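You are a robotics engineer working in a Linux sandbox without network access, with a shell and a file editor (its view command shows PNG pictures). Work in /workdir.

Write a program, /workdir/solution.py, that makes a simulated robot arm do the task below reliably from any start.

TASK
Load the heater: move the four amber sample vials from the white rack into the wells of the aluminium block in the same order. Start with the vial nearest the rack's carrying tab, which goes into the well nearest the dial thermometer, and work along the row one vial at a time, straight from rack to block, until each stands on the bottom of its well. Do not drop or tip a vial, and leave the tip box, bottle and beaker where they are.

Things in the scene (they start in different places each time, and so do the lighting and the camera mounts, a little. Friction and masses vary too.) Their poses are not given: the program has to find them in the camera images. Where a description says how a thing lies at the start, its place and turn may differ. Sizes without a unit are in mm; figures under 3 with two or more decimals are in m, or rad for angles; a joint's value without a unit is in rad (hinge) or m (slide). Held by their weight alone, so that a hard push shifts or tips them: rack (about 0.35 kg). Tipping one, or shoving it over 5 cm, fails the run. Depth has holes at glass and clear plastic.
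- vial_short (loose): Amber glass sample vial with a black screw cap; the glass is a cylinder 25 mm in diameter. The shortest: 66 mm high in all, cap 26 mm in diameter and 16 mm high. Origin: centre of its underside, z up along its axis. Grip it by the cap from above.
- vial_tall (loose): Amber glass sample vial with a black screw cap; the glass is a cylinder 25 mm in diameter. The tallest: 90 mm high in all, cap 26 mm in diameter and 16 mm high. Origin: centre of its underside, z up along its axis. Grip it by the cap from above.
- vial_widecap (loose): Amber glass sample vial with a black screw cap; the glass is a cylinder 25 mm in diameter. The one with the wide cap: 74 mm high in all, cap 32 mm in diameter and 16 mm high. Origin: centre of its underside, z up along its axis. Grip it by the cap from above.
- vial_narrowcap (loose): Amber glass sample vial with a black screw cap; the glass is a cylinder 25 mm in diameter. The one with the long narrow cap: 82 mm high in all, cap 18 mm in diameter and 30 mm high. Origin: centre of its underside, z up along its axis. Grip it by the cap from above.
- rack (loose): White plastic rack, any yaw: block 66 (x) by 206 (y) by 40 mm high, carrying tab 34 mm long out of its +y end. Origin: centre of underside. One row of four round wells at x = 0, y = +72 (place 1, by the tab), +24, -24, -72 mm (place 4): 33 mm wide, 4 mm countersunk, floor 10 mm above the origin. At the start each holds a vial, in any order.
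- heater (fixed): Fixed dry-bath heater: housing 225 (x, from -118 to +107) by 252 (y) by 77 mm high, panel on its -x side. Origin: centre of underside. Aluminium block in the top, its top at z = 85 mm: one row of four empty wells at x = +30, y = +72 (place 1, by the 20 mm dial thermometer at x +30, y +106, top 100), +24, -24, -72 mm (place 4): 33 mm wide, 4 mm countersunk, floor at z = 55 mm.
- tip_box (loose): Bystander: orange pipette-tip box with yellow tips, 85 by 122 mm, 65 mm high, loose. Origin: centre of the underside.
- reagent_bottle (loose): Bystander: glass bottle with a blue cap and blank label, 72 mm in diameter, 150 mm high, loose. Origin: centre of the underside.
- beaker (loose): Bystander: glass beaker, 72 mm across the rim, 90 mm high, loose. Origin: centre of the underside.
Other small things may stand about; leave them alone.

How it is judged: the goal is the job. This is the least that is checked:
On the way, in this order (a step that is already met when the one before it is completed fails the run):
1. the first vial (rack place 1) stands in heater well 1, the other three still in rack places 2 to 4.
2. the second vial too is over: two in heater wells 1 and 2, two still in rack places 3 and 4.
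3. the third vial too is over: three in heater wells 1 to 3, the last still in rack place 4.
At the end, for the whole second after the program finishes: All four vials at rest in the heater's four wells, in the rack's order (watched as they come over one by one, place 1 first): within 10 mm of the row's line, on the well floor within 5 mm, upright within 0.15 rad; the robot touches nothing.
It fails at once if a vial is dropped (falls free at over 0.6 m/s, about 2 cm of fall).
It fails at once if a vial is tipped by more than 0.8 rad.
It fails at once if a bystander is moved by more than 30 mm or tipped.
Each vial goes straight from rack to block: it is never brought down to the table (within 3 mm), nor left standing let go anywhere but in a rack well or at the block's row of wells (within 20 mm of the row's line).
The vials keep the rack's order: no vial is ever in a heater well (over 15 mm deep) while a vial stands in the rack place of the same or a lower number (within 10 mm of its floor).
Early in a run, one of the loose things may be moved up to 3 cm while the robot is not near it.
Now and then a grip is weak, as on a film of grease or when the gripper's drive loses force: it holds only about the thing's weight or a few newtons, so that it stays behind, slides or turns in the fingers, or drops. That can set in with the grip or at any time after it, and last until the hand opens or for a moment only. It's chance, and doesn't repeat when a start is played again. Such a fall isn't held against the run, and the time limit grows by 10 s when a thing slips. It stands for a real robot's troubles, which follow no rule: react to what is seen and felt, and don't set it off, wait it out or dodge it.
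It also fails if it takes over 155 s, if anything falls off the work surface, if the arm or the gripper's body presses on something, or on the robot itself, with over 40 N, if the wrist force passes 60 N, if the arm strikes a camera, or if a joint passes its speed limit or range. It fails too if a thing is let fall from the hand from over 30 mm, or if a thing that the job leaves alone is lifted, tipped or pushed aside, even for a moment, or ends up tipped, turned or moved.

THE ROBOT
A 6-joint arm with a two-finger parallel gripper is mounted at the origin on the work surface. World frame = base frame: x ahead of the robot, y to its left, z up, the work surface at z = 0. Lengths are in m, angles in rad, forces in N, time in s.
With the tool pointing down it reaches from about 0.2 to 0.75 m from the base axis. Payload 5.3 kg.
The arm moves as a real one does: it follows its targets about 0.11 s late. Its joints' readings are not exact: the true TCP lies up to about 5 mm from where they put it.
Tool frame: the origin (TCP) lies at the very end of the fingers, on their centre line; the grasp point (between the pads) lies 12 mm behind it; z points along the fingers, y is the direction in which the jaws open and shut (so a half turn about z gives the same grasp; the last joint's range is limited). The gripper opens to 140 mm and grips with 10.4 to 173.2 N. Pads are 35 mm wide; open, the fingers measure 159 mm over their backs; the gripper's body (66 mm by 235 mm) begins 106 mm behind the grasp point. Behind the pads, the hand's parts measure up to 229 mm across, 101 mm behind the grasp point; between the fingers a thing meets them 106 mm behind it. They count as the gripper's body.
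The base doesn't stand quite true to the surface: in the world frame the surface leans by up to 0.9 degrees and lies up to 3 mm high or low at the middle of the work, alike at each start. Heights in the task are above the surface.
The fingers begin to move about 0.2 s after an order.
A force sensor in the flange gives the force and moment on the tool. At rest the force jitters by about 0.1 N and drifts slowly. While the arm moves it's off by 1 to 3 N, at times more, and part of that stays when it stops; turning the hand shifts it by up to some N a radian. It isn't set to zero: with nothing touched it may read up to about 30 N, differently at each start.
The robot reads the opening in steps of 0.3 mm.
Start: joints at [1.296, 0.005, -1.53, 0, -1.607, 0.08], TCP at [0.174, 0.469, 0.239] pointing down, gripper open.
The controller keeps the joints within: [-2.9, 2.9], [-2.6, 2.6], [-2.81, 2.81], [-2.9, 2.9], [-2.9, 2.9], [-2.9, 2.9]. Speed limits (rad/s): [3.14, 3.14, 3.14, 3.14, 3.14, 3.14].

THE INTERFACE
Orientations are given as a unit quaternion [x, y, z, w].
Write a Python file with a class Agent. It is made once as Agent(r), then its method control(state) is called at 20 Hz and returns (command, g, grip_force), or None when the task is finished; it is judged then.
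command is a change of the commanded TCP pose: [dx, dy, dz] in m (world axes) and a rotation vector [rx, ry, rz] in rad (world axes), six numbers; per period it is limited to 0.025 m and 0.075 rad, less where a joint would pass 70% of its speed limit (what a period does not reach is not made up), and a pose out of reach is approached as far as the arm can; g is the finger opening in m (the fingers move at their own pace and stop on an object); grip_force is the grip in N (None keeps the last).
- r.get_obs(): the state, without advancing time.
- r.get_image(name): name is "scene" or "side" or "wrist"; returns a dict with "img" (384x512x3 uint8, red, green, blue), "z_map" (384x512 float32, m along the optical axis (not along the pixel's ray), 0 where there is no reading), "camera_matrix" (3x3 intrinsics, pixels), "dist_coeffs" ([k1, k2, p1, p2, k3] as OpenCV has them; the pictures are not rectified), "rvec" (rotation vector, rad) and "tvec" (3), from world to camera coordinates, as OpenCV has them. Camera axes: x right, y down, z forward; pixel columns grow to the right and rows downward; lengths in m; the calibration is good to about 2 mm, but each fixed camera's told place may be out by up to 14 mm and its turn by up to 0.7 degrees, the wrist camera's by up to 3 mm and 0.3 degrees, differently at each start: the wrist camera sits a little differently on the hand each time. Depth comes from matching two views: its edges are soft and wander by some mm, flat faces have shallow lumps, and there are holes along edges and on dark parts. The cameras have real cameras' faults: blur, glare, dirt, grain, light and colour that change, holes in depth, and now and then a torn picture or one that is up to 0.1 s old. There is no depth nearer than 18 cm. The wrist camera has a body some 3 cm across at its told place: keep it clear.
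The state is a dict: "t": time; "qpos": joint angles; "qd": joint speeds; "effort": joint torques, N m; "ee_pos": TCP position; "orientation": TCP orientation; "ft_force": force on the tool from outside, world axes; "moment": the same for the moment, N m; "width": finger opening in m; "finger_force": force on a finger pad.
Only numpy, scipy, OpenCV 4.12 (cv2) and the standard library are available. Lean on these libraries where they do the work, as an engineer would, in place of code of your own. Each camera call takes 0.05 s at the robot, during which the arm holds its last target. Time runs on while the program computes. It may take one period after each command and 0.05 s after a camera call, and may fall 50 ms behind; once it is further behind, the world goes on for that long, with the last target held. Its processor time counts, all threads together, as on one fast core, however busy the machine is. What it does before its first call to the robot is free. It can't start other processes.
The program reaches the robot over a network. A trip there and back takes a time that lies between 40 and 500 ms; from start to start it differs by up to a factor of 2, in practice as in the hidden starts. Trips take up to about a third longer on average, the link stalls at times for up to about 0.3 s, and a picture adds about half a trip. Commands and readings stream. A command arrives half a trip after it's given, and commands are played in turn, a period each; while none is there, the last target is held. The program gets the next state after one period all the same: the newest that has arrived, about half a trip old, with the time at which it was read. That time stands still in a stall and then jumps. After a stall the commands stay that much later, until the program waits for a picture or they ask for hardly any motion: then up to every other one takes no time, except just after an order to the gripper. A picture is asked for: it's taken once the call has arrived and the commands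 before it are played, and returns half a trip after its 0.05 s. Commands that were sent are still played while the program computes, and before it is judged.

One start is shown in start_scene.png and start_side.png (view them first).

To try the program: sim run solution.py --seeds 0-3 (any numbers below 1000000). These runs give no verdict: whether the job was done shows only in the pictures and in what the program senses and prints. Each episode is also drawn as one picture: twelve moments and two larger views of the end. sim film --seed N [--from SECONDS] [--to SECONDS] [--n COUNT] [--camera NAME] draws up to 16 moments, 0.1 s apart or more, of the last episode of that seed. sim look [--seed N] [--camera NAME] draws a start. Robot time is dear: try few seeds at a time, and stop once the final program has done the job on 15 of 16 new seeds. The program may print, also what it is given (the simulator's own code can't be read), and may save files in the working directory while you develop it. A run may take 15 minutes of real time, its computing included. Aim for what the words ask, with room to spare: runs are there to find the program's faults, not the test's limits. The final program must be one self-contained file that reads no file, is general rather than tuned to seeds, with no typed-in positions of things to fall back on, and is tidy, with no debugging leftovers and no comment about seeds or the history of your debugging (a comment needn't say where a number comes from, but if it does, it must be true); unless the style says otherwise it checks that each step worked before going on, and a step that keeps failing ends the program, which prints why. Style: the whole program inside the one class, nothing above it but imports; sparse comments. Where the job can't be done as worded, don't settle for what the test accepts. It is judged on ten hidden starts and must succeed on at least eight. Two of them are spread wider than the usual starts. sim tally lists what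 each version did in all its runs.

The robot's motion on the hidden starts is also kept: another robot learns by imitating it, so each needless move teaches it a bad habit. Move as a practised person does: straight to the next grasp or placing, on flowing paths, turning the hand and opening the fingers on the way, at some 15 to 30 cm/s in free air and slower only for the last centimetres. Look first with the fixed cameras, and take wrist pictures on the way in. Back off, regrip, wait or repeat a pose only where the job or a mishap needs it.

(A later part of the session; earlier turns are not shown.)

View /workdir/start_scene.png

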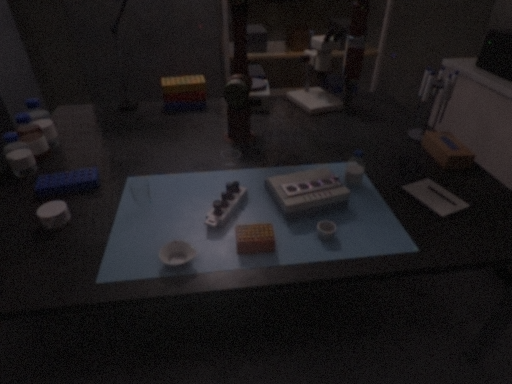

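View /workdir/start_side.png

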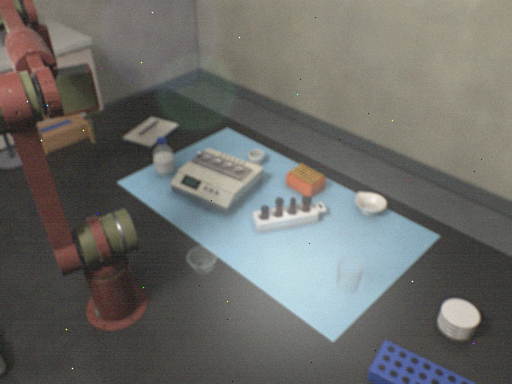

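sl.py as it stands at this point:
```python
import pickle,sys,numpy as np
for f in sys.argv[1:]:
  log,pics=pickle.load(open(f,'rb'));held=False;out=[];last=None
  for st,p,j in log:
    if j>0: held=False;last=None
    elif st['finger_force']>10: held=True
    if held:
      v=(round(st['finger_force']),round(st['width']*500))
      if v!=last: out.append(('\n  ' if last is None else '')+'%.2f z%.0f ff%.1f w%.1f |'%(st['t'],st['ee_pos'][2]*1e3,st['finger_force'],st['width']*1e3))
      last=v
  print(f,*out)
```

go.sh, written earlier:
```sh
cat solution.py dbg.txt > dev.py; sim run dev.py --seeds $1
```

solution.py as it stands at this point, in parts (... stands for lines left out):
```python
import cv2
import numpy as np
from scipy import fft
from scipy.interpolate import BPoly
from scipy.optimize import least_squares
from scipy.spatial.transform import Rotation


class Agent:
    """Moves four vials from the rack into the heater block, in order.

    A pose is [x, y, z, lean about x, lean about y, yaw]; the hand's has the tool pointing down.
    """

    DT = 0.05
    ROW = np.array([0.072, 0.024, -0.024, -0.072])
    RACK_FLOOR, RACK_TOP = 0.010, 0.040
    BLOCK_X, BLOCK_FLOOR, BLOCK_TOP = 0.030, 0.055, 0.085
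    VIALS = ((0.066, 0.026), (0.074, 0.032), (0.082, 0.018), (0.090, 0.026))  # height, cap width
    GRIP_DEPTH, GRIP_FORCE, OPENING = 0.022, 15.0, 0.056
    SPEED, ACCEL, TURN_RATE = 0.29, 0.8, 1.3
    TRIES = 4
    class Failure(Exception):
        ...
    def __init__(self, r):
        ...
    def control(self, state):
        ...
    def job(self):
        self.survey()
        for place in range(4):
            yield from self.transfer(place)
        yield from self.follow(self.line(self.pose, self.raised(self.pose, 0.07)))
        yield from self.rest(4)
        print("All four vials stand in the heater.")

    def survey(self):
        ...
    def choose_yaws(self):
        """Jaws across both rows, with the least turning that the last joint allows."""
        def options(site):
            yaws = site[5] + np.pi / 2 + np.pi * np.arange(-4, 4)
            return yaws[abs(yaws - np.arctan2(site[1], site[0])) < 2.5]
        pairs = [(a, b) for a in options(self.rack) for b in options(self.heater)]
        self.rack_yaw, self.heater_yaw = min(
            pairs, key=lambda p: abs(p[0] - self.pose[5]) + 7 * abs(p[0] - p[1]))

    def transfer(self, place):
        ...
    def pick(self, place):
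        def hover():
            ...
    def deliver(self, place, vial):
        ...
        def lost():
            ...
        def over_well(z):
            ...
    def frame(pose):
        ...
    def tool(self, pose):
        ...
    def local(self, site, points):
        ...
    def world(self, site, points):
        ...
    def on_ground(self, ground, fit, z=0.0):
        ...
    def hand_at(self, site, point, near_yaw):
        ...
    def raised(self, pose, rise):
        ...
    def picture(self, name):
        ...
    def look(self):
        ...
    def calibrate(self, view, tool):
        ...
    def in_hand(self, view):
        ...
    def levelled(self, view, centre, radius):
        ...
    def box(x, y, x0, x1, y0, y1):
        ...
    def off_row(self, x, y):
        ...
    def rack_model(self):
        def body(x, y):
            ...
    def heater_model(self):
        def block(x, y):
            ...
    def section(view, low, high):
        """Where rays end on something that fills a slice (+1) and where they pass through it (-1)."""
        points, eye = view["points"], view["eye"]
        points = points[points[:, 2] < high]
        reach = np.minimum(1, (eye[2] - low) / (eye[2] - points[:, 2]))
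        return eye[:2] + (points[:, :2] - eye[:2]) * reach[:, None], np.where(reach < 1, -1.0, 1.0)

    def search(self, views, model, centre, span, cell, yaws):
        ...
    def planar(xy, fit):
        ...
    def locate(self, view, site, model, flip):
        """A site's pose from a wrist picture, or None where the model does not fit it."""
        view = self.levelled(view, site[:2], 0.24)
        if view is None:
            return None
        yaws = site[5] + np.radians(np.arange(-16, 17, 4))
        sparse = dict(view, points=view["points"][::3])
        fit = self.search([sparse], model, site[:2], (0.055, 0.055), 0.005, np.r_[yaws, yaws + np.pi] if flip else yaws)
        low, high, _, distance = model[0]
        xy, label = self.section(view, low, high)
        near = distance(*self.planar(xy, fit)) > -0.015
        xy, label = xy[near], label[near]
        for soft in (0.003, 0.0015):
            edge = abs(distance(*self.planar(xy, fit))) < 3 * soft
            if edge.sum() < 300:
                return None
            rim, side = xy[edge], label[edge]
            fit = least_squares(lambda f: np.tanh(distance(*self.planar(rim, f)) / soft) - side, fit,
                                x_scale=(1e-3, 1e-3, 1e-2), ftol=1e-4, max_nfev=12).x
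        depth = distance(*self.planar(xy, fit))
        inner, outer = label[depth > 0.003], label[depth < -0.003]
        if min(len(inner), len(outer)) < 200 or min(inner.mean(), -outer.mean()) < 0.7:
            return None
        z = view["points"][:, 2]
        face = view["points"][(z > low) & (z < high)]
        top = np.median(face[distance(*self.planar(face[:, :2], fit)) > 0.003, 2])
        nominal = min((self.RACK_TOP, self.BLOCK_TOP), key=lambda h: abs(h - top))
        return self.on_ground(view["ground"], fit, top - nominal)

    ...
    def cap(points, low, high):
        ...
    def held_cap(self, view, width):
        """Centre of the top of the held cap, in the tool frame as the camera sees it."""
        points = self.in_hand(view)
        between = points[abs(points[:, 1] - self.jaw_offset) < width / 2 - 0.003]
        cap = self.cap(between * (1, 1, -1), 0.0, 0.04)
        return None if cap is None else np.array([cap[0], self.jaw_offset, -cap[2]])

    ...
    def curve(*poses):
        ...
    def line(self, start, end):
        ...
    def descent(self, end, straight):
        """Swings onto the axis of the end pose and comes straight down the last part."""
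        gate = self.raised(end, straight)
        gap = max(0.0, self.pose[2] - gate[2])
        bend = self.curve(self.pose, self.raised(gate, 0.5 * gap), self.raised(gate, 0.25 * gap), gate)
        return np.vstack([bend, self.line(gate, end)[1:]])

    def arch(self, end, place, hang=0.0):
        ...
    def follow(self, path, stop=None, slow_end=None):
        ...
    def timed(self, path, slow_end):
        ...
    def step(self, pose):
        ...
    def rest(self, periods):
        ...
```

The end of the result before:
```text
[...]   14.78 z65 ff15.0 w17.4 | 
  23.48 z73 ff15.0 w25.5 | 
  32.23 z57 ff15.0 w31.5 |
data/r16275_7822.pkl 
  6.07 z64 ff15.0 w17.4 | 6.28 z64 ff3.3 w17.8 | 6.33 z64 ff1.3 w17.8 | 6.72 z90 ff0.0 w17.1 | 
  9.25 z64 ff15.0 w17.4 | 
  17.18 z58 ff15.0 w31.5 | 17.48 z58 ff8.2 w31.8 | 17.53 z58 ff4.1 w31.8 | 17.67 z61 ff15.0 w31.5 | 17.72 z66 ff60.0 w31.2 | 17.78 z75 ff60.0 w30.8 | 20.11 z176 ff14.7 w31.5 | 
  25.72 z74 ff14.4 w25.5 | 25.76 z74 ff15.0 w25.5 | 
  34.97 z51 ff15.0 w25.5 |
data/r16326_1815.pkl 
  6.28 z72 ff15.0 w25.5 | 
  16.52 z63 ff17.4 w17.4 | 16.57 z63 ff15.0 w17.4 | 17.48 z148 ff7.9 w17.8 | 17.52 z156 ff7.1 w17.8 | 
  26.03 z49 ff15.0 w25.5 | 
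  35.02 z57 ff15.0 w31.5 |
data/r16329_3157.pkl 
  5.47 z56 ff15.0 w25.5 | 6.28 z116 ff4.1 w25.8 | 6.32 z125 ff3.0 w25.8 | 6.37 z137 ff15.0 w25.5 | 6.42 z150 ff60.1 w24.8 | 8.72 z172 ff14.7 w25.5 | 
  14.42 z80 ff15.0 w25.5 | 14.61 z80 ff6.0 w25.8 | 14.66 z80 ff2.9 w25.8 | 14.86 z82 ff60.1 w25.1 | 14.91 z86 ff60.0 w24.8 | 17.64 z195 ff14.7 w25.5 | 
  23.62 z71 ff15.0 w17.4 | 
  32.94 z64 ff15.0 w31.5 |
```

```bash
cd /workdir; cat > pl.py <<'E'
import pickle,sys,numpy as np,cv2
out=[]
for f in sys.argv[1:]:
  log,pics=pickle.load(open(f,'rb'))
  t=np.array([l[0]['t'] for l in log]);P=np.array([l[0]['ee_pos'] for l in log]);J=np.array([l[2] for l in log])
  im=np.full((330,1900,3),255,np.uint8)
  for z in(0,.1,.2,.3):cv2.line(im,(0,int(320-z*1000)),(1900,int(320-z*1000)),(200,200,200))
  for i in range(len(t)):
    c=(0,0,255) if J[i]==0 else (255,0,0)
    cv2.circle(im,(int(400+P[i,1]*800),int(320-P[i,2]*1000)),1,c,-1)
    if i>1 and t[i]>t[i-2]:
      v=np.linalg.norm(P[i]-P[i-2])/(t[i]-t[i-2]);cv2.circle(im,(int(800+t[i]*25),int(320-v*1000)),1,c,-1)
  out.append(im)
cv2.imwrite('v.png',np.vstack(out))
E
python3 pl.py data/r16254* data/r16259* data/r16326* data/r16329*
```

View /workdir/v.png

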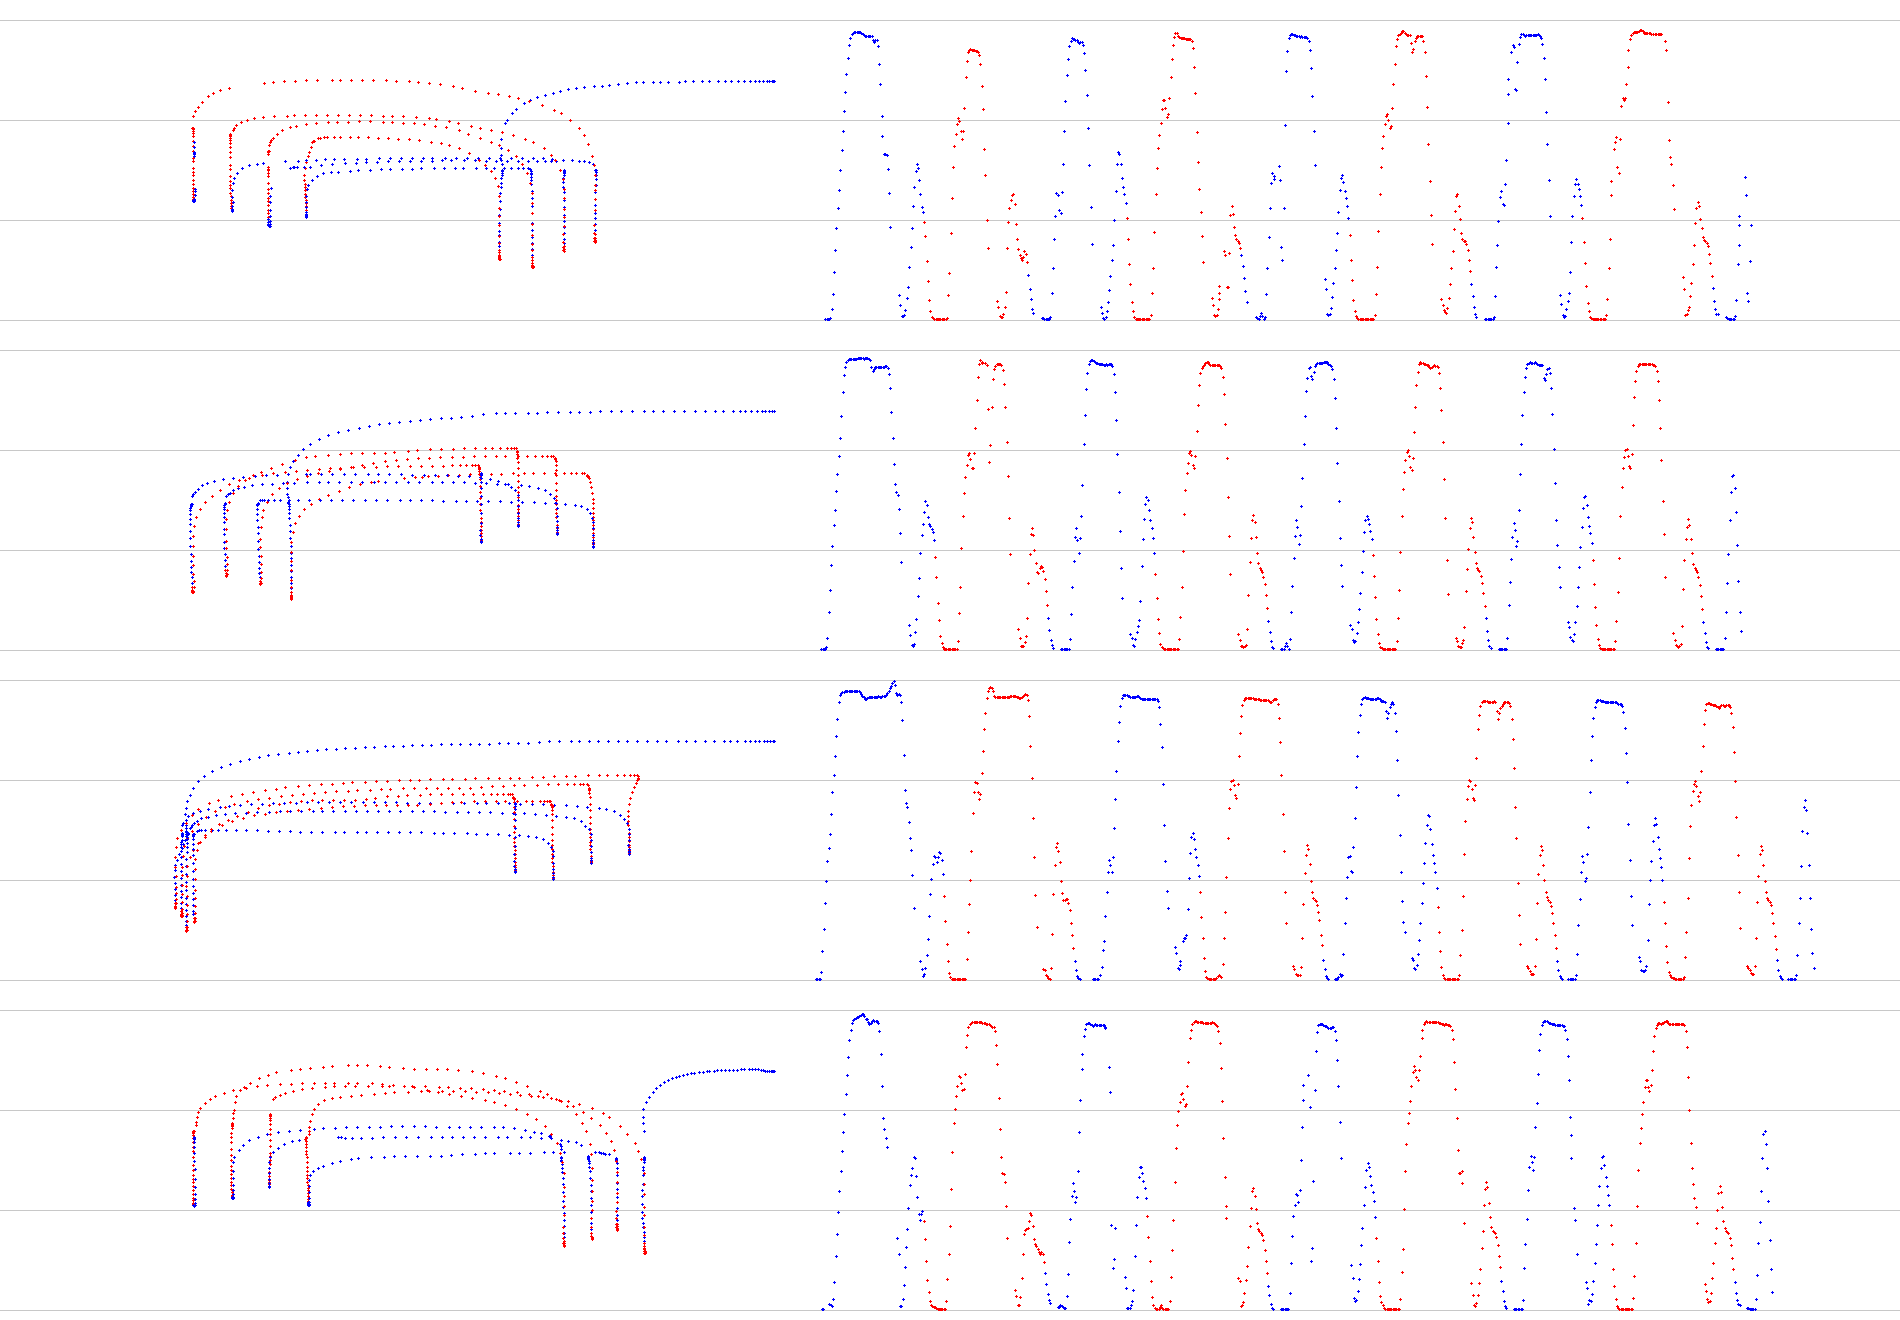

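```bash
cd /workdir; cat > solution.py <<'E'
import cv2
import numpy as np
from scipy import fft
from scipy.interpolate import BPoly
from scipy.optimize import least_squares
from scipy.spatial.transform import Rotation


class Agent:
    """Moves four vials from the rack into the heater block, in order.

    A pose is [x, y, z, lean about x, lean about y, yaw]; without lean the hand points down.
    A view holds a depth picture's points and the camera's place (its eye) in one frame.
    """

    DT = 0.05
    ROW = np.array([0.072, 0.024, -0.024, -0.072])
    RACK_FLOOR, RACK_TOP = 0.010, 0.040
    BLOCK_X, BLOCK_FLOOR, BLOCK_TOP = 0.030, 0.055, 0.085
    VIALS = ((0.066, 0.026), (0.074, 0.032), (0.082, 0.018), (0.090, 0.026))  # height, cap width
    GRIP_DEPTH, GRIP_FORCE, OPENING = 0.022, 15.0, 0.056
    SPEED, ACCEL, TURN_RATE = 0.29, 0.8, 1.3
    BUMP = 7.0
    TRIES = 4

    class Failure(Exception):
        pass

    def __init__(self, r):
        cv2.setNumThreads(1)
        self.r = r
        self.rays = {}
        self.jaws = self.OPENING
        self.placed = []
        self.steps = self.job()

    def control(self, state):
        self.state = state
        try:
            return next(self.steps, None)
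        except self.Failure as why:
            print(f"Stopped: {why}.")
            return None

    # ---- the job

    def job(self):
        self.survey()
        for place in range(4):
            yield from self.transfer(place)
        yield from self.follow(self.curve(self.pose, self.raised(self.pose, 0.06)))
        yield from self.rest(3)
        print("All four vials stand in the heater.")

    def survey(self):
        tool = Rotation.from_quat(self.state["orientation"]).as_matrix()
        self.pose = np.r_[self.state["ee_pos"], 0, 0, np.arctan2(tool[1, 0], tool[0, 0])]
        self.calibrate(self.picture("wrist"), tool)
        self.find_sites()

    def find_sites(self):
        """Rough poses of rack and heater, and whatever stands tall, from the fixed cameras."""
        middle, span, turns = (0.4, 0), (0.36, 0.64), np.radians(np.arange(0, 360, 7.5))
        for _ in range(self.TRIES):
            views = [self.levelled(self.picture(name), middle, (0.5, 0.75)) for name in ("scene", "side")]
            views = [view for view in views if view]
            if not views:
                continue
            rack, rack_score = self.search(views, self.rack_model(), middle, span, 0.008, turns)
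            heater, heater_score = self.search(views, self.heater_model(), middle, span, 0.008, turns)
            if min(rack_score, heater_score) > 0.15:
                break
        else:
            raise self.Failure("the fixed cameras do not show both rack and heater")
        ground = np.mean([view["ground"] for view in views], axis=0)
        ground[2] = -self.local(np.r_[0, 0, 0, ground[3:]], np.r_[-np.array(middle), 0])[2]
        self.rack, self.heater = self.on_ground(ground, rack), self.on_ground(ground, heater)
        points = np.vstack([view["points"] for view in views])
        tall = points[(abs(points[:, 2] - 0.15) < 0.03) & (np.hypot(*points[:, :2].T) > 0.25)]
        cells, counts = np.unique(np.round(tall / 0.02), axis=0, return_counts=True)
        self.tall = cells[counts > 3] * 0.02
        self.choose_yaws()

    def choose_yaws(self):
        """Jaws across both rows, with the least turning that the last joint allows."""
        def options(site):
            yaws = site[5] + np.pi / 2 + np.pi * np.arange(-5, 4)
            return yaws[abs(yaws - np.arctan2(site[1], site[0])) < 2.45]

        pairs = [(a, b) for a in options(self.rack) for b in options(self.heater)]
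        self.rack_yaw, self.heater_yaw = min(pairs, key=lambda p: abs(p[0] - self.pose[5]) + 7 * abs(p[0] - p[1]))

    def transfer(self, place):
        for _ in range(self.TRIES):
            vial = yield from self.pick(place)
            if vial and (yield from self.deliver(place, vial)):
                self.placed.append(vial)
                return
            print(f"Vial {place + 1} is not in the hand; looking for it in the rack.")
        raise self.Failure(f"vial {place + 1} keeps slipping from the grip")

    def pick(self, place):
        """Grips the vial in a rack place; returns its size, or None if the jaws missed it."""
        spot = np.array([0, self.ROW[place], 0])

        def hover():
            return self.hand_at(self.rack, spot + (0, 0, 0.15), self.rack_yaw)

        self.jaws = self.OPENING
        for _ in range(self.TRIES):
            yield from self.follow(self.arch(hover(), place))
            view = yield from self.look()
            rack = self.locate(view, self.rack, self.rack_model(), self.RACK_TOP, flip=place == 0)
            if rack is None:
                continue
            self.rack = rack
            cap = self.cap(self.seen_from(rack, view, spot), 0.068, 0.108)
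            if cap is not None and np.linalg.norm(hover()[:2] - self.pose[:2]) < 0.06:
                break
        else:
            raise self.Failure(f"no vial is seen in rack place {place + 1}")
        vial = self.vial_of(cap[2] - self.RACK_FLOOR)
        grasp = self.hand_at(rack, spot + cap - (0, 0, self.GRIP_DEPTH), self.rack_yaw)
        grasp[:3] -= self.tool(grasp) @ (0, self.jaw_offset, 0)
        path = self.descent(grasp, self.GRIP_DEPTH + 0.012)
        if not (yield from self.follow(path, self.bump_watch(), creep=0.12, jaws_at_end=0.0)):
            return None
        return vial if (yield from self.grip(vial)) else None

    def vial_of(self, height):
        return min(self.VIALS, key=lambda vial: abs(vial[0] - height))

    def grip(self, vial):
        self.jaws = 0.0
        yield from self.until(lambda: self.state["finger_force"] > 0.8 or self.lost(vial))
        return abs(self.state["width"] - vial[1]) < 0.004

    def lost(self, vial):
        return self.state["width"] < vial[1] - 0.004

    def bump_watch(self):
        rest_force = self.state["ft_force"]
        return lambda: np.linalg.norm(self.state["ft_force"] - rest_force) > self.BUMP

    def deliver(self, place, vial):
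        """Carries the held vial into its well and lets go; False if it was lost on the way."""
        spot = np.array([self.BLOCK_X, self.ROW[place], 0])
        held = np.array([0, self.jaw_offset, -self.GRIP_DEPTH])

        def over_well(bottom):
            pose = self.hand_at(self.heater, spot + (0, 0, bottom + vial[0]), self.heater_yaw)
            pose[:3] -= self.tool(pose) @ held
            return pose

        for attempt in range(self.TRIES):
            path = self.arch(over_well(self.BLOCK_TOP + 0.045), place, hang=vial[0] + held[2])
            if not (yield from self.follow(path, lambda: self.lost(vial))):
                return False
            view = yield from self.look()
            heater = self.locate(view, self.heater, self.heater_model(), self.BLOCK_TOP, flip=place == 0)
            cap = self.held_cap(view, vial)
            if heater is None or (cap is None and attempt == 0):
                continue
            self.heater, held = heater, held if cap is None else cap
            seat = over_well(self.BLOCK_FLOOR)
            if np.linalg.norm(seat[:2] - self.pose[:2]) > 0.05:
                continue
            path = self.descent(seat, self.BLOCK_TOP - self.BLOCK_FLOOR + 0.012)
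            if not (yield from self.follow(path, self.bump_watch(), creep=0.08)):
                if self.state["ee_pos"][2] - seat[2] > 0.018:
                    print(f"Vial {place + 1} met the rim; trying again.")
                    continue
            if (yield from self.release(spot, vial)):
                return True
            print(f"Vial {place + 1} is not on the floor of its well; gripping it again.")
            if not (yield from self.grip(vial)):
                return False
        raise self.Failure(f"vial {place + 1} could not be brought into its well")

    def release(self, spot, vial):
        """Opens the jaws and, while they move, checks that the cap is at the height of a seated vial."""
        self.jaws = self.OPENING
        yield from self.rest(2)
        for _ in range(self.TRIES):
            view = yield from self.look()
            cap = self.cap(self.seen_from(self.heater, view, spot), 0.11, 0.19)
            if cap is not None:
                break
        yield from self.until(lambda: self.state["width"] > vial[1] + 0.006)
        return cap is not None and abs(cap[2] - vial[0] - self.BLOCK_FLOOR) < 0.004

    # ---- frames

    @staticmethod
    def frame(pose):
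        return (Rotation.from_rotvec([pose[3], pose[4], 0]) * Rotation.from_rotvec([0, 0, pose[5]])).as_matrix()

    def tool(self, pose):
        return self.frame(pose) * (1, -1, -1)

    def local(self, site, points):
        return (points - site[:3]) @ self.frame(site)

    def world(self, site, points):
        return site[:3] + np.asarray(points) @ self.frame(site).T

    def on_ground(self, ground, fit, z=0.0):
        return np.r_[self.world(ground, (fit[0], fit[1], z)), ground[3:5], fit[2]]

    def hand_at(self, site, point, near_yaw):
        across = site[5] + np.pi / 2
        yaw = across + np.pi * np.round((near_yaw - across) / np.pi)
        return np.r_[self.world(site, point), site[3:5], yaw]

    def raised(self, pose, rise):
        return np.r_[self.world(pose, (0, 0, rise)), pose[3:]]

    @staticmethod
    def planar(xy, fit):
        c, s = np.cos(fit[2]), np.sin(fit[2])
        return ((xy - fit[:2]) @ np.array([[c, -s], [s, c]])).T

    # ---- seeing

    def picture(self, name):
        shot = self.r.get_image(name)
        if name not in self.rays:
            pixels = np.indices(shot["z_map"].shape[::-1], np.float32).T.reshape(-1, 1, 2)
            rays = cv2.undistortPoints(pixels, shot["camera_matrix"], shot["dist_coeffs"])
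            self.rays[name] = cv2.convertPointsToHomogeneous(rays)[:, 0]
        depth = shot["z_map"].ravel()
        seen = depth > 0
        axes = cv2.Rodrigues(np.asarray(shot["rvec"], float))[0]
        eye = -np.ravel(shot["tvec"]) @ axes
        return {"points": (self.rays[name][seen] * depth[seen, None]) @ axes + eye, "eye": eye, "axes": axes}

    def look(self):
        yield from self.rest(2)
        return self.picture("wrist")

    def seen_from(self, site, view, spot):
        return {key: self.local(site, view[key]) - spot for key in ("points", "eye")}

    def in_hand(self, view):
        return (view["points"] - view["eye"]) @ (view["axes"].T @ self.mount_axes) + self.mount_place

    def calibrate(self, view, tool):
        """Notes the camera's told mount, and where it sees the middle of the open jaws."""
        self.mount_axes, self.mount_place = view["axes"] @ tool, (view["eye"] - self.state["ee_pos"]) @ tool
        x, y, z = self.in_hand(view).T
        pads = (abs(x) < 0.012) & (z < -0.003) & (z > -0.03) & (abs(abs(y) - self.state["width"] / 2) < 0.008)
        sides = y[pads & (y < 0)], y[pads & (y > 0)]
        self.jaw_offset = np.mean([np.median(s) for s in sides]) if min(map(len, sides)) > 20 else 0.0

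    def levelled(self, view, centre, span):
        """The part of a view around a centre, in the frame of the work surface fitted to it."""
        points = view["points"]
        points = points[(abs(points[:, 0] - centre[0]) < span[0]) & (abs(points[:, 1] - centre[1]) < span[1])]
        low = points[::7][abs(points[::7, 2]) < 0.05]
        if len(low) < 100:
            return None
        design = np.c_[low[:, :2], np.ones(len(low))]
        plane = np.array([0, 0, np.median(low[:, 2])])
        for band in (0.02, 0.012, 0.007, 0.005, 0.004):
            flat = abs(low[:, 2] - design @ plane) < band
            plane = np.linalg.lstsq(design[flat], low[flat, 2], rcond=None)[0]
        ground = np.array([0, 0, plane[2], plane[1], -plane[0], 0])
        return {"ground": ground, "points": self.local(ground, points), "eye": self.local(ground, view["eye"])}

    # A model is a list of level slices: (height, top of what fills it, weight, signed distance into it).

    @staticmethod
    def box(x, y, x0, x1, y0, y1):
        return np.minimum(np.minimum(x - x0, x1 - x), np.minimum(y - y0, y1 - y))

    @staticmethod
    def from_wells(x, y):
        return np.hypot(x, abs(abs(y) - 0.048) - 0.024)

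    def rack_model(self):
        def body(x, y):
            block, tab = self.box(x, y, -0.033, 0.033, -0.103, 0.103), self.box(x, y, -0.022, 0.022, 0, 0.137)
            return np.minimum(np.maximum(block, tab), self.from_wells(x, y) - 0.0165)

        def caps(x, y):
            return 0.014 - self.from_wells(x, y)

        return [(0.032, 0.047, 1, body), (0.066, 0.108, 2, caps)]

    def heater_model(self):
        def block(x, y):
            x = x - self.BLOCK_X
            return np.minimum(self.box(x, y, -0.035, 0.035, -0.105, 0.118), self.from_wells(x, y) - 0.0165)

        def housing(x, y):
            return self.box(x, y, -0.088, 0.107, -0.126, 0.126)

        def dial(x, y):
            return 0.010 - np.hypot(x - self.BLOCK_X, y - 0.106)

        return [(0.080, 0.090, 1, block), (0.066, 0.105, 1, housing), (0.092, 0.106, 2, dial)]

    @staticmethod
    def section(view, low, high):
        """Where rays end on something that fills a slice (+1) and where they pass through it (-1)."""
        points, eye = view["points"], view["eye"]
        points = points[points[:, 2] < high]
        reach = np.minimum(1, (eye[2] - low) / (eye[2] - points[:, 2]))
        return eye[:2] + (points[:, :2] - eye[:2]) * reach[:, None], np.where(reach < 1, -1.0, 1.0)

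    def search(self, views, model, centre, span, cell, yaws):
        """Best (x, y, yaw) of a model on a grid, and its share of a full match.

        The views may disagree by a couple of cells.
        """
        half = int(0.18 / cell)
        steps = (np.array(span) / cell).astype(int)
        shape = tuple(fft.next_fast_len(int(n), True) for n in 2 * (steps + half) + 1)
        maps = []
        for view in views:
            layers = []
            for low, high, weight, _ in model:
                xy, label = self.section(view, low, high)
                i, j = (np.round((xy - centre) / cell).astype(int) + steps + half).T
                inside = (i >= 0) & (i < shape[0]) & (j >= 0) & (j < shape[1])
                votes = np.bincount((i * shape[1] + j)[inside], label[inside], np.prod(shape)).reshape(shape)
                layers += [weight * (votes > 0), weight * (votes < 0)]
            maps.append(layers)
        maps = fft.rfft2(np.float32(maps))
        grid = np.mgrid[-half:half + 1, -half:half + 1].reshape(2, -1).T * cell
        best = (-np.inf,)
        for yaw in yaws:
            template, full = [], 0
            for _, _, weight, distance in model:
                depth = distance(*self.planar(grid, (0, 0, yaw))).reshape(2 * half + 1, -1)
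                fill = np.clip(2 * depth / cell, -1, 1)
                template += [fill * (depth > -0.02), -np.maximum(fill, 0)]
                full += weight * np.maximum(fill, 0).sum()
            scores = fft.irfft2((maps * fft.rfft2(np.float32(template), shape).conj()).sum(1), shape)
            scores = scores[:, :2 * steps[0] + 1, :2 * steps[1] + 1]
            total = np.mean([0.9 * cv2.dilate(s, np.ones((5, 5))) + 0.1 * s for s in scores], axis=0) / full
            if total.max() > best[0]:
                best = (total.max(), np.unravel_index(total.argmax(), total.shape), yaw)
        return np.r_[centre + (best[1] - steps) * cell, best[2]], best[0]

    def locate(self, view, site, model, top, flip):
        """A site's pose from a wrist picture, or None where the model does not fit it."""
        view = self.levelled(view, site[:2], (0.27, 0.27))
        if view is None:
            return None
        yaws = site[5] + np.radians(np.arange(-20, 21, 4))
        yaws = np.r_[yaws, yaws + np.pi] if flip else yaws
        fit, _ = self.search([dict(view, points=view["points"][::3])], model, site[:2], (0.06, 0.06), 0.005, yaws)
        low, high, _, distance = model[0]
        xy, label = self.section(view, low, high)
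        near = distance(*self.planar(xy, fit)) > -0.015
        xy, label = xy[near], label[near]
        for soft in (0.003, 0.0015):
            edge = abs(distance(*self.planar(xy, fit))) < 3 * soft
            if edge.sum() < 300:
                return None
            rim, side = xy[edge], label[edge]
            fit = least_squares(lambda f: np.tanh(distance(*self.planar(rim, f)) / soft) - side, fit,
                                x_scale=(1e-3, 1e-3, 1e-2), ftol=1e-4, max_nfev=12).x
        depth = distance(*self.planar(xy, fit))
        inner, outer = label[depth > 0.003], label[depth < -0.003]
        if min(len(inner), len(outer)) < 200 or min(inner.mean(), -outer.mean()) < 0.7:
            return None
        face = view["points"][(view["points"][:, 2] > low) & (view["points"][:, 2] < high)]
        seen_top = np.median(face[distance(*self.planar(face[:, :2], fit)) > 0.003, 2])
        return self.on_ground(view["ground"], fit, seen_top - top)

    def cap(self, view, low, high, width=None):
        """Centre of the top of a cap near the view's z axis: a disc fitted so that holes do not pull it."""
        points = view["points"]
        points = points[(points[:, 2] > low) & (points[:, 2] < high)]
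        points = points[np.hypot(*points[:, :2].T) < 0.012]
        if len(points) < 12:
            return None
        levels = np.sort(points[:, 2])
        crowd = np.searchsorted(levels, levels + 0.002) - np.searchsorted(levels, levels - 0.002)
        points = points[abs(points[:, 2] - levels[crowd.argmax()]) < 0.002]
        if len(points) < 10:
            return None
        top, start = np.median(points[:, 2]), points[:, :2].mean(0)
        radius = (width or self.vial_of(top - self.RACK_FLOOR)[1]) / 2
        xy, label = self.section(view, top - 0.003, top + 0.003)
        near = np.hypot(*(xy - start).T) < radius + 0.009
        xy, label = xy[near], label[near]
        fit = least_squares(lambda c: np.tanh((radius - np.hypot(*(xy - c).T)) / 0.002) - label, start,
                            x_scale=1e-3, ftol=1e-4)
        return np.r_[fit.x, top]

    def held_cap(self, view, vial):
        """Centre of the top of the held cap, in the tool frame as the camera sees it."""
        flip, middle = np.array([1, -1, -1]), (0, self.jaw_offset, 0)
        points, eye = (self.in_hand(view) - middle) * flip, (self.mount_place - middle) * flip
        between = (abs(points[:, 1]) < vial[1] / 2 - 0.003) & (abs(points[:, 0]) < 0.1)
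        cap = self.cap({"points": points[between], "eye": eye}, -0.002, 0.045, vial[1])
        return None if cap is None else np.array([cap[0], self.jaw_offset, -cap[2]])

    # ---- moving

    @staticmethod
    def curve(*poses):
        return BPoly(np.array(poses)[:, None], [0, 1])(np.linspace(0, 1, 120))

    def descent(self, end, straight):
        """Swings onto the axis of the end pose and comes straight down the last part."""
        gate = self.raised(end, straight)
        gap = max(0.0, self.pose[2] - gate[2])
        bend = self.curve(self.pose, self.raised(gate, 0.5 * gap), self.raised(gate, 0.25 * gap), gate)
        return np.vstack([bend, self.curve(gate, end)[1:]])

    def obstacles(self, place):
        """Upright cylinders to keep above, as rows of (x, y, top, radius), the hand's own width included."""
        things = [[x, y, z + 0.015, 0.09] for x, y, z in self.tall]
        things.append([*self.world(self.heater, (0, 0, self.BLOCK_TOP + 0.005)), 0.19])
        for k, y in enumerate(self.ROW):
            if k < place:
                things.append([*self.world(self.heater, (self.BLOCK_X, y, self.BLOCK_FLOOR + self.placed[k][0])), 0.04])
            elif k > place:
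                things.append([*self.world(self.rack, (0, y, self.RACK_FLOOR + self.VIALS[-1][0])), 0.04])
        return np.array(things)

    def arch(self, end, place, hang=0.0):
        """Straight up out of a well or off a cap, then the lowest arch that clears everything."""
        out = self.RACK_TOP if hang else self.GRIP_DEPTH + 0.008
        gate = self.raised(self.pose, out if self.pose[2] < max(end[2] - 0.002, 0.14) else 0.0)
        if np.linalg.norm(end[:2] - self.pose[:2]) < 0.02:
            back = self.raised(self.pose, max(0.0, end[2] - self.pose[2]))
            return self.curve(self.pose, back, back, back, end)
        things = self.obstacles(place)
        margin = self.GRIP_DEPTH if hang else 0.018
        for level in max(gate[2], end[2] + 0.02) + np.arange(0, 0.2, 0.01):
            up, over = self.raised(gate, level - gate[2]), self.raised(end, level - end[2])
            path = self.curve(gate, up, up, over, over, end)
            between = path[np.minimum(*(np.hypot(*(path - p)[:, :2].T) for p in (gate, end))) > 0.006]
            near = np.linalg.norm(between[:, None, :2] - things[:, :2], axis=2) < things[:, 3]
            if not (near & (between[:, 2:3] - hang - margin < things[:, 2])).any():
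                break
        return np.vstack([self.curve(self.pose, gate)[:-1], path])

    def timed(self, path, creep):
        """One pose a period along a path, from rest to rest; creep is the speed of the last centimetres."""
        scaled = path * np.repeat([1, self.SPEED / self.TURN_RATE / 2], 3)
        along = np.r_[0, np.cumsum(np.linalg.norm(np.diff(scaled, axis=0), axis=1))]
        if along[-1] < 1e-3:
            return path[-1:]
        s, ds = np.linspace(0, along[-1], int(along[-1] / 0.002) + 4, retstep=True)
        path = np.stack([np.interp(s, along, column) for column in path.T], 1)
        slope = np.gradient(path, ds, axis=0)
        bend = np.linalg.norm(np.gradient(slope[:, :3], ds, axis=0), axis=1)
        limit = np.minimum(self.SPEED, np.sqrt(self.ACCEL / (bend + 1e-6)))
        limit = np.minimum(limit, self.TURN_RATE / (np.linalg.norm(slope[:, 3:], axis=1) + 1e-6))
        limit = np.minimum(limit, np.sqrt(1.2 * self.ACCEL * s))
        if creep:
            limit = np.minimum(limit, np.interp(s[-1] - s, (0, 0.012, 0.035, 0.06), (0.03, creep, creep, self.SPEED)))
        limit[-1] = 0
        speed = np.sqrt((limit ** 2 + 2 * self.ACCEL * abs(s[:, None] - s)).min(1))
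        times = np.r_[0, np.cumsum(2 * ds / (speed[1:] + speed[:-1]))]
        ticks = np.interp(np.arange(-1, times[-1] / self.DT + 3) * self.DT, times, s)
        ticks = np.convolve(ticks, np.ones(3) / 3, "valid")
        return np.stack([np.interp(ticks, s, column) for column in path.T], 1)

    def follow(self, path, stop=None, creep=None, jaws_at_end=None):
        """Runs a path; returns False if stop() cut it short."""
        poses = self.timed(path, creep)
        for k, pose in enumerate(poses):
            if stop and stop():
                return False
            if jaws_at_end is not None and k >= len(poses) - 3:  # the fingers start late
                self.jaws = jaws_at_end
            yield self.step(pose)
        return True

    def step(self, pose):
        turn = Rotation.from_matrix(self.frame(pose) @ self.frame(self.pose).T).as_rotvec()
        command = np.r_[pose[:3] - self.pose[:3], turn]
        self.pose = pose
        return command, self.jaws, self.GRIP_FORCE

    def rest(self, periods):
        for _ in range(periods):
            yield self.step(self.pose)

    def until(self, done):
        for _ in range(40):
            if done():
                return
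            yield self.step(self.pose)
        raise self.Failure("the gripper does not respond")
E
cat > t3.py <<'E'
import pickle,glob,time,numpy as np
from solution import Agent
np.set_printoptions(precision=1,suppress=True,linewidth=200)
class R:
    def __init__(s,p):s.p=iter(p)
    def get_image(s,n):return next(s.p)[2]
import sys
for f in sys.argv[1:]:
    log,pics=pickle.load(open(f,'rb'));a=Agent(R(pics));a.state=log[0][0];o=a.search
    sc=[]
    def se(*k):
        r=o(*k);sc.append(round(float(r[1]),2));return r
    a.search=se;a.survey();print(f,a.rack*1e3,a.heater*1e3,sc,len(a.tall));pl=0
    for p in pics[3:]:
        v=a.picture('wrist');w=p[3]['width'];z=p[4][2]
        if w>.05:
            s=a.locate(v,a.rack,a.rack_model(),.04,pl==0);d=s-a.rack;a.rack=s;c=a.cap(a.seen_from(s,v,(0,a.ROW[pl],0)),.068,.108);vial=a.vial_of(c[2]-.01);print('  rack',d*1e3,c*1e3,end='')
        elif z>.16:
            s=a.locate(v,a.heater,a.heater_model(),.085,pl==0);d=s-a.heater;a.heater=s;print('  held',d[:3]*1e3,a.held_cap(v,vial)*1e3,end='')
        else:
            print('  seat',a.cap(a.seen_from(a.heater,v,(.03,a.ROW[pl],0)),.11,.19,vial[1])*1e3-[0,0,55+vial[0]*1e3]);pl+=1
E
OMP_NUM_THREADS=1 python3 t3.py data/r* old/r*
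```

```text
data/r16254_263.pkl [ 480.   191.9    4.4   20.9   -5.3 3665.2] [ 544.  -168.    -2.8   20.9   -5.3 6021.4] [0.34, 0.8] 9
  rack [-1.5 -5.6 -6.1 -5.2  4.6 49.6] [ 0.4 -0.3 84. ]  held [ -7.6 -10.2  -4. ] [ -1.    0.6 -21.7]  seat [-0.  -1.4  0.7]
  rack [-0.4  0.2 -0.1 -0.1  0.1 -0.7] [ 0.4 -0.5 76. ]  held [ 0.6 -0.1  0.2] [ -1.7   0.6 -21.8]  seat [-0.3 -1.4  0.9]
  rack [-0.3 -0.7 -0.1 -0.2 -0.  -0.3] [ 0.5 -1.1 91.9]  held [0.6 0.1 0.2] [ -1.2   0.6 -22.6]  seat [-0.4 -0.3  1.2]
  rack [-0.6 -0.1 -0.1 -0.5 -0.3 -0.9] [ -0.3   1.2 100. ]  held [ 0.5 -0.   0.1] [ -1.3   0.6 -19.6]  seat [-0.4 -0.8  0.8]
data/r16256_1300.pkl [ 504.  -200.    -2.8   13.2    1.3 4974.2] [ 544.   200.     2.4   13.2    1.3 6021.4] [0.36, 0.7] 7
  rack [  3.4   7.9  -4.5   2.4   0.6 -44.9] [ 1.7  1.5 84.3]  held [ 4.6  9.6 -4.7] [ -1.8   0.7 -21.4]  seat [ 0.2 -0.7  0.9]
  rack [-0.1 -0.5  0.2  0.  -0.   1.1] [ 1.9  2.8 91.8]  held [0.1 0.1 0.1] [ -0.3   0.7 -22.6]  seat [ 0.5 -0.8  1.3]
  rack [ 0.8 -0.3  0.1  0.1 -0.6  0.9] [ -0.1   1.  100.1]  held [ 0.6 -0.   0.2] [ -0.8   0.7 -21.6]  seat [ 0.2 -1.1  0.9]
  rack [ 0.  -0.3  0.2 -0.  -0.6 -3.1] [-0.7  2.4 76.3]  held [0.5 0.2 0.2] [ -1.    0.7 -21.5]  seat [ 1.6 -0.8 -0.1]
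data/r16259_3064.pkl [ 488.  -200.    -0.8    5.3   -3.1  523.6] [ 512.   168.     1.2    5.3   -3.1 6152.3] [0.45, 0.77] 8
  rack [ -8.2   3.   -3.9   7.9   4.1 -10.4] [-1.6 -0.1 76.4]  held [-7.8 10.9 -1.5] [  0.1   0.  -19.8]  seat [-0.1 -0.4  1. ]
  rack [ 0.4 -0.3 -0.1  0.2  0.1 -0.8] [ 0.5  2.1 92.1]  held [-0.   0.4  0.1] [ -1.2   0.  -22.4]  seat [ 0.5 -0.5  1.3]
  rack [ 0.3  0.3 -0.1  0.  -0.2 -2.1] [  0.8   1.1 100.1]  held [0.5 0.2 0.1] [ -0.1   0.  -21.8]  seat [-0.1 -0.4  0.8]
  rack [ 0.3  0.  -0.1 -0.2 -0.2  0.3] [ 2.1  0.  84.3]  held [ 0.2 -0.3  0.2] [ -0.8   0.  -21.5]  seat [ 0.1 -0.5  0.7]
data/r16275_7822.pkl [ 640.   160.     1.    15.8    6.3 3665.2] [ 528.  -199.9   -4.    15.8    6.3 6152.3] [0.46, 0.78] 10
  rack [  8.1   4.6  -5.6  -0.3  -2.8 -20. ] [ 0.3  1.3 92.1]  rack [-0.   0.1  0.   0.1  0.2  3.4] [ 3.3  0.8 92. ]  held [ 8.4  6.5 -4.4] [ -0.8   0.2 -22.6]  seat [-0.2 -0.5  0.9]
  rack [ -1.   -0.8  -0.1  -1.   -0.4 -17.7] [ 1.3  1.3 84.3]  held [ 0.3 -0.5  0. ] [ -1.7   0.2 -18.8]  seat [-0.6 -1.   0.5]
  rack [-0.5 -0.2  0.  -0.7 -0.2  2.6] [  1.9  -1.1 100. ]  held [0.5 0.2 0.1] [ -0.7   0.2 -21.8]  seat [-0.6 -1.1  0.8]
  rack [-0.9  0.2 -0.1 -0.4 -0.4  2.2] [ 1.8  0.9 76.2]  held [0.2 0.  0. ] [ -0.8   0.2 -21.6]  seat [-0.8 -1.2  0.8]
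data/r16326_1815.pkl [ 568.  -256.    -4.3   14.8    3.1 4581.5] [528.  224.    2.9  14.8   3.1 130.9] [0.44, 0.78] 9
  rack [  8.3 -11.   -1.8   1.6   1.  -27.7] [-0.3  0.3 99.9]  held [  9.4 -11.1  -3.2] [ -0.5  -0.7 -21.7]  seat [0.6 1.  0.8]
  rack [ 0.3 -0.   0.   0.2  0.2 -1.8] [-0.4  1.  91.9]  held [0.4 0.1 0.5] [ -0.6  -0.7 -22.2]  seat [0.7 1.1 1.1]
  rack [ 0.1 -0.2  0.  -0.1  0.2  3.5] [ 1.3  1.2 76.2]  held [ 0.2 -0.3  0.3] [ -0.9  -0.7 -21.2]  seat [0.7 1.4 0.9]
  rack [-0.   0.  -0.1 -0.1  0.   2. ] [-1.5  1.2 84.2]  held [-0.1  0.2  0.4] [ -1.3  -0.7 -21.3]  seat [0.5 1.  0.7]
data/r16329_3157.pkl [ 584.   255.9    4.8   13.    -7.7 5497.8] [ 568.  -184.    -1.1   13.    -7.7 6152.3] [0.42, 0.76] 10
  rack [-6.3 -0.5 -3.6 -0.2 14.3 -8.7] [-1.2 -0.9 76.1]  held [-8.4  2.5 -2.6] [ -1.3   0.9 -14.6]  seat [ 0.  -1.6  1. ]
  rack [-0.4 -0.4  0.   0.5 -0.3  5.3] [  1.8   1.8 100. ]  held [ 0.5 -0.5  0.1] [ -0.6   0.9 -20.1]  seat [-0.3 -1.3  0.8]
  rack [ 0.3  0.1  0.   0.2 -0.1 -0.4] [-1.1  2.3 92. ]  held [0.3 0.6 0.1] [ -1.3   0.9 -22.6]  seat [-0.1 -0.2  0.9]
  rack [ 0.2 -0.1  0.1  0.4 -0.2 -0.7] [-1.2 -0.6 84.2]  held [ 0.4 -0.  -0.1] [ -1.7   0.9 -21.5]  seat [-0.2 -1.   0.7]
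old/r16090_3477.pkl [ 432.   264.     4.9   19.6    8.4 3272.5] [ 544.  -167.9   -4.5   19.6    8.4  130.9] [0.39, 0.82] 6
  rack [  6.   -5.4  -4.7  -7.3  -2.7 -32.1] [ 1.3  1.3 76.2]  held [ 5.  -1.3 -0.8] [ -0.1   0.7 -21.8]  seat [-0.2 -1.6  0.8]
  rack [ -1.3  -0.4  -0.1  -0.4   0.3 -11.3] [-2.1  0.4 84.4]  held [0.1 0.  0. ] [ -1.8   0.7 -21.6]  seat [-0.3 -1.1  0.7]
  rack [-0.3  0.1 -0.1 -0.9  0.3  3.2] [ -0.3  -0.7 100.3]  held [ 0.3  0.5 -0. ] [ -1.2   0.7 -21.7]  seat [ 0.1 -0.3  0.8]
  rack [-0.4 -0.3 -0.  -0.3  0.1  0.2] [-1.9  0.2 91.9]  held [ 0.5 -0.3  0. ] [ -1.8   0.7 -22.5]  seat [-0.  -1.1  1.1]
old/r16105_844.pkl [ 528.  -136.    -2.1   14.7    0.8 2879.8] [536.  208.    2.9  14.7   0.8   0. ] [0.31, 0.76] 6
  rack [ -8.4   4.2  -3.3   0.1   1.4 -68.7] [ -2.1   0.7 100.2]  held [-8.5  5.5 -4.4] [ -0.6  -2.  -21.7]  seat [0.4 0.2 3. ]
  rack [-0.2  0.1 -0.1  0.1  0.5  4.9] [ 1.  -0.9 76.1]  held [ 0.1 -0.1  0.2] [ -0.4  -2.  -21.9]  seat [ 0.5 -0.8  0.9]
  rack [-1.3  0.2 -0.1 -0.   0.2 -5.8] [-0.3 -1.5 92.1]  rack [0.  0.1 0.  0.1 0.  1.2] [ 3.1 -1.6 92. ]  held [0.4 0.8 0.1] [ -0.7  -2.  -22.9]  seat [ 0.  -0.4  1. ]
  rack [-2.4  0.9 -0.  -0.5  0.4  3.4] [-0.7 -0.3 84.3]  held [ 0.3 -0.2  0.2] [ -0.9  -2.  -21.7]  seat [-0.1 -0.7  0.6]
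```

```bash
cd /workdir; python3 - <<'E'
s=open('solution.py').read()
def rep(a,b):
    global s
    assert s.count(a)==1,a
    s=s.replace(a,b)
rep("ground[2] = -self.local(np.r_[0, 0, 0, ground[3:]], np.r_[-np.array(middle), 0])[2]","ground[2] -= self.world(ground, (*middle, 0))[2]  # these cameras misjudge the surface's height")
rep('''            if vial and (yield from self.deliver(place, vial)):
                self.placed.append(vial)
                return
''','''            if vial and ((yield from self.deliver(place, vial)) or (yield from self.fell_in(place, vial))):
                self.placed.append(vial)
                return
''')
rep('''            path = self.descent(seat, self.BLOCK_TOP - self.BLOCK_FLOOR + 0.012)
            if not (yield from self.follow(path, self.bump_watch(), creep=0.08)):
                if self''','''            path, bumped = self.descent(seat, self.BLOCK_TOP - self.BLOCK_FLOOR + 0.012), self.bump_watch()
            if not (yield from self.follow(path, lambda: self.lost(vial) or bumped(), creep=0.08)):
                if self.lost(vial):
                    return False
                if self''')
rep('''            if not (yield from self.follow(path, lambda: self.lost(vial))):
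                return False
''','''            if not (yield from self.follow(path, lambda: self.lost(vial))):
                yield from self.brake()
                return False
''')
rep("seat = over_well(self.BLOCK_FLOOR)","seat = over_well(self.BLOCK_FLOOR - 0.0005)")
rep('''        yield from self.rest(2)
        for _ in range(self.TRIES):
            view = yield from self.look()
            cap = self.cap(self.seen_from(self.heater, view, spot), 0.11, 0.19)
            if cap is not None:
                break
        yield from self.until(lambda: self.state["width"] > vial[1] + 0.006)
        return cap is not None and abs(cap[2] - vial[0] - self.BLOCK_FLOOR) < 0.004
''','''        yield from self.rest(2)
        seated = yield from self.seated(spot, vial)
        yield from self.until(lambda: self.state["width"] > vial[1] + 0.006)
        return seated

    def seated(self, spot, vial):
        for _ in range(self.TRIES):
            view = yield from self.look()
            cap = self.cap(self.seen_from(self.heater, view, spot), 0.11, 0.19, vial[1])
            if cap is not None:
                return abs(cap[2] - vial[0] - self.BLOCK_FLOOR) < 0.007
        return False

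    def fell_in(self, place, vial):
        """Whether a vial lost above its well has dropped into it."""
        spot = np.array([self.BLOCK_X, self.ROW[place], 0])
        above = self.hand_at(self.heater, spot + (0, 0, 0.19), self.heater_yaw)
        if np.linalg.norm(above[:2] - self.pose[:2]) > 0.03:
            return False
        self.jaws = self.OPENING
        yield from self.follow(self.arch(above, place))
        return (yield from self.seated(spot, vial))
''')
rep('''        self.pose = pose
        return command''','''        self.pose, self.stride = pose, pose - self.pose
        return command''')
rep('''    def rest(self''','''    def brake(self):
        for share in (0.75, 0.67, 0.5):
            yield self.step(self.pose + share * self.stride)

    def rest(self''')
open('solution.py','w').write(s)
E
mv data/r* old/; sh go.sh 8-17 > log.txt; grep -v -e drawn -e locate -e ' cap ' log.txt; grep -c None log.txt; python3 sl.py data/r*
```

```text
seed 8: ran (40.66 s, 0.44 s of it while the program computed)
  peaks (forces smoothed over 0.04 s; joint_speed as a share of its limit): {'wrist_N': 4.27, 'joint_speed': 0.45}
  printed:
    All four vials stand in the heater.
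    saved 16736_215
seed 9: ran (37.63 s, 0.47 s of it while the program computed)
  peaks (forces smoothed over 0.04 s; joint_speed as a share of its limit): {'wrist_N': 4.82, 'joint_speed': 0.54}
  printed:
    All four vials stand in the heater.
    saved 16732_3269
seed 10: ran (38.56 s, 0.42 s of it while the program computed)
  peaks (forces smoothed over 0.04 s; joint_speed as a share of its limit): {'wrist_N': 4.18, 'joint_speed': 0.41}
  printed:
    All four vials stand in the heater.
    saved 16734_2299
seed 11: ran (35.21 s, 0.2 s of it while the program computed)
  peaks (forces smoothed over 0.04 s; joint_speed as a share of its limit): {'wrist_N': 3.19, 'joint_speed': 0.29}
  printed:
    All four vials stand in the heater.
    saved 16728_5022
seed 12: ran (38.85 s, 0.27 s of it while the program computed)
  peaks (forces smoothed over 0.04 s; joint_speed as a share of its limit): {'wrist_N': 4.02, 'joint_speed': 0.56}
  printed:
    All four vials stand in the heater.
    saved 16832_2979
seed 13: ran (36.83 s, 0.41 s of it while the program computed)
  peaks (forces smoothed over 0.04 s; joint_speed as a share of its limit): {'wrist_N': 3.83, 'joint_speed': 0.26}
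  printed:
    All four vials stand in the heater.
    saved 16833_1898
seed 14: ran (37.78 s, 1.07 s of it while the program computed)
  peaks (forces smoothed over 0.04 s; joint_speed as a share of its limit): {'wrist_N': 3.04, 'joint_speed': 0.25}
  printed:
    All four vials stand in the heater.
    saved 16852_4170
seed 15: ran (40.78 s, 0.9 s of it while the program computed)
  peaks (forces smoothed over 0.04 s; joint_speed as a share of its limit): {'wrist_N': 4.85, 'joint_speed': 0.35}
  printed:
    All four vials stand in the heater.
    saved 16878_1268
seed 16: ran (36.68 s, 0.12 s of it while the program computed)
  peaks (forces smoothed over 0.04 s; joint_speed as a share of its limit): {'wrist_N': 2.94, 'joint_speed': 0.22}
  printed:
    All four vials stand in the heater.
    saved 16978_3803
seed 17: ran (36.28 s, 0.13 s of it while the program computed)
  peaks (forces smoothed over 0.04 s; joint_speed as a share of its limit): {'wrist_N': 4.48, 'joint_speed': 0.39}
  printed:
    All four vials stand in the heater.
    saved 16999_8251
10 run
0
data/r16728_5022.pkl 
  5.13 z67 ff15.0 w17.8 | 
  12.23 z51 ff15.0 w25.5 | 
  20.04 z60 ff15.0 w31.5 | 
  28.24 z76 ff15.0 w25.5 |
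data/r16732_3269.pkl 
  6.08 z49 ff15.0 w25.5 | 
  14.88 z57 ff15.0 w31.5 | 
  23.19 z65 ff17.6 w17.4 | 23.24 z65 ff15.0 w17.4 | 23.39 z65 ff12.0 w17.8 | 23.45 z65 ff7.8 w17.8 | 23.55 z65 ff7.5 w17.8 | 
  31.16 z73 ff15.0 w25.5 |
data/r16734_2299.pkl 
  5.47 z67 ff15.0 w17.4 | 
  13.31 z75 ff15.0 w25.5 | 
  21.87 z52 ff15.0 w25.5 | 
  31.24 z61 ff15.0 w31.5 |
data/r16736_215.pkl 
  5.29 z56 ff14.3 w25.5 | 5.33 z56 ff15.0 w25.5 | 
  14.07 z79 ff14.4 w25.5 | 14.12 z79 ff15.0 w25.5 | 
  23.21 z63 ff15.0 w31.5 | 
  33.04 z71 ff15.0 w17.8 |
data/r16832_2979.pkl 
  6.29 z51 ff14.3 w25.5 | 6.34 z51 ff15.0 w25.5 | 
  15.40 z75 ff15.0 w25.5 | 
  24.00 z59 ff15.0 w31.5 | 
  32.23 z68 ff15.0 w17.4 |
data/r16833_1898.pkl 
  5.93 z51 ff15.0 w25.5 | 
  14.25 z75 ff14.4 w25.5 | 14.30 z75 ff15.0 w25.5 | 
  22.52 z59 ff15.0 w31.5 | 
  30.52 z67 ff15.0 w17.4 |
data/r16852_4170.pkl 
  6.75 z49 ff15.0 w25.5 | 
  15.64 z57 ff15.0 w31.5 | 
  23.82 z73 ff15.0 w25.5 | 
  31.56 z65 ff14.9 w17.8 |
data/r16878_1268.pkl 
  5.51 z64 ff15.0 w31.5 | 
  14.12 z56 ff15.0 w25.5 | 14.38 z56 ff14.3 w25.5 | 
  23.32 z72 ff15.0 w17.4 | 
  32.95 z81 ff14.4 w25.5 | 33.00 z81 ff15.0 w25.5 |
data/r16978_3803.pkl 
  5.60 z60 ff15.0 w31.5 | 
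  13.94 z67 ff15.0 w17.4 | 
  22.04 z75 ff14.2 w25.5 | 22.09 z75 ff15.0 w25.5 | 
  30.14 z51 ff14.3 w25.5 | 30.19 z51 ff15.0 w25.5 |
data/r16999_8251.pkl 
  4.90 z56 ff15.0 w25.5 | 
  13.04 z79 ff15.0 w25.5 | 14.34 z222 ff12.6 w25.5 | 14.39 z225 ff9.1 w25.8 | 
  21.13 z63 ff15.0 w31.5 | 
  29.52 z71 ff15.0 w17.4 |
```

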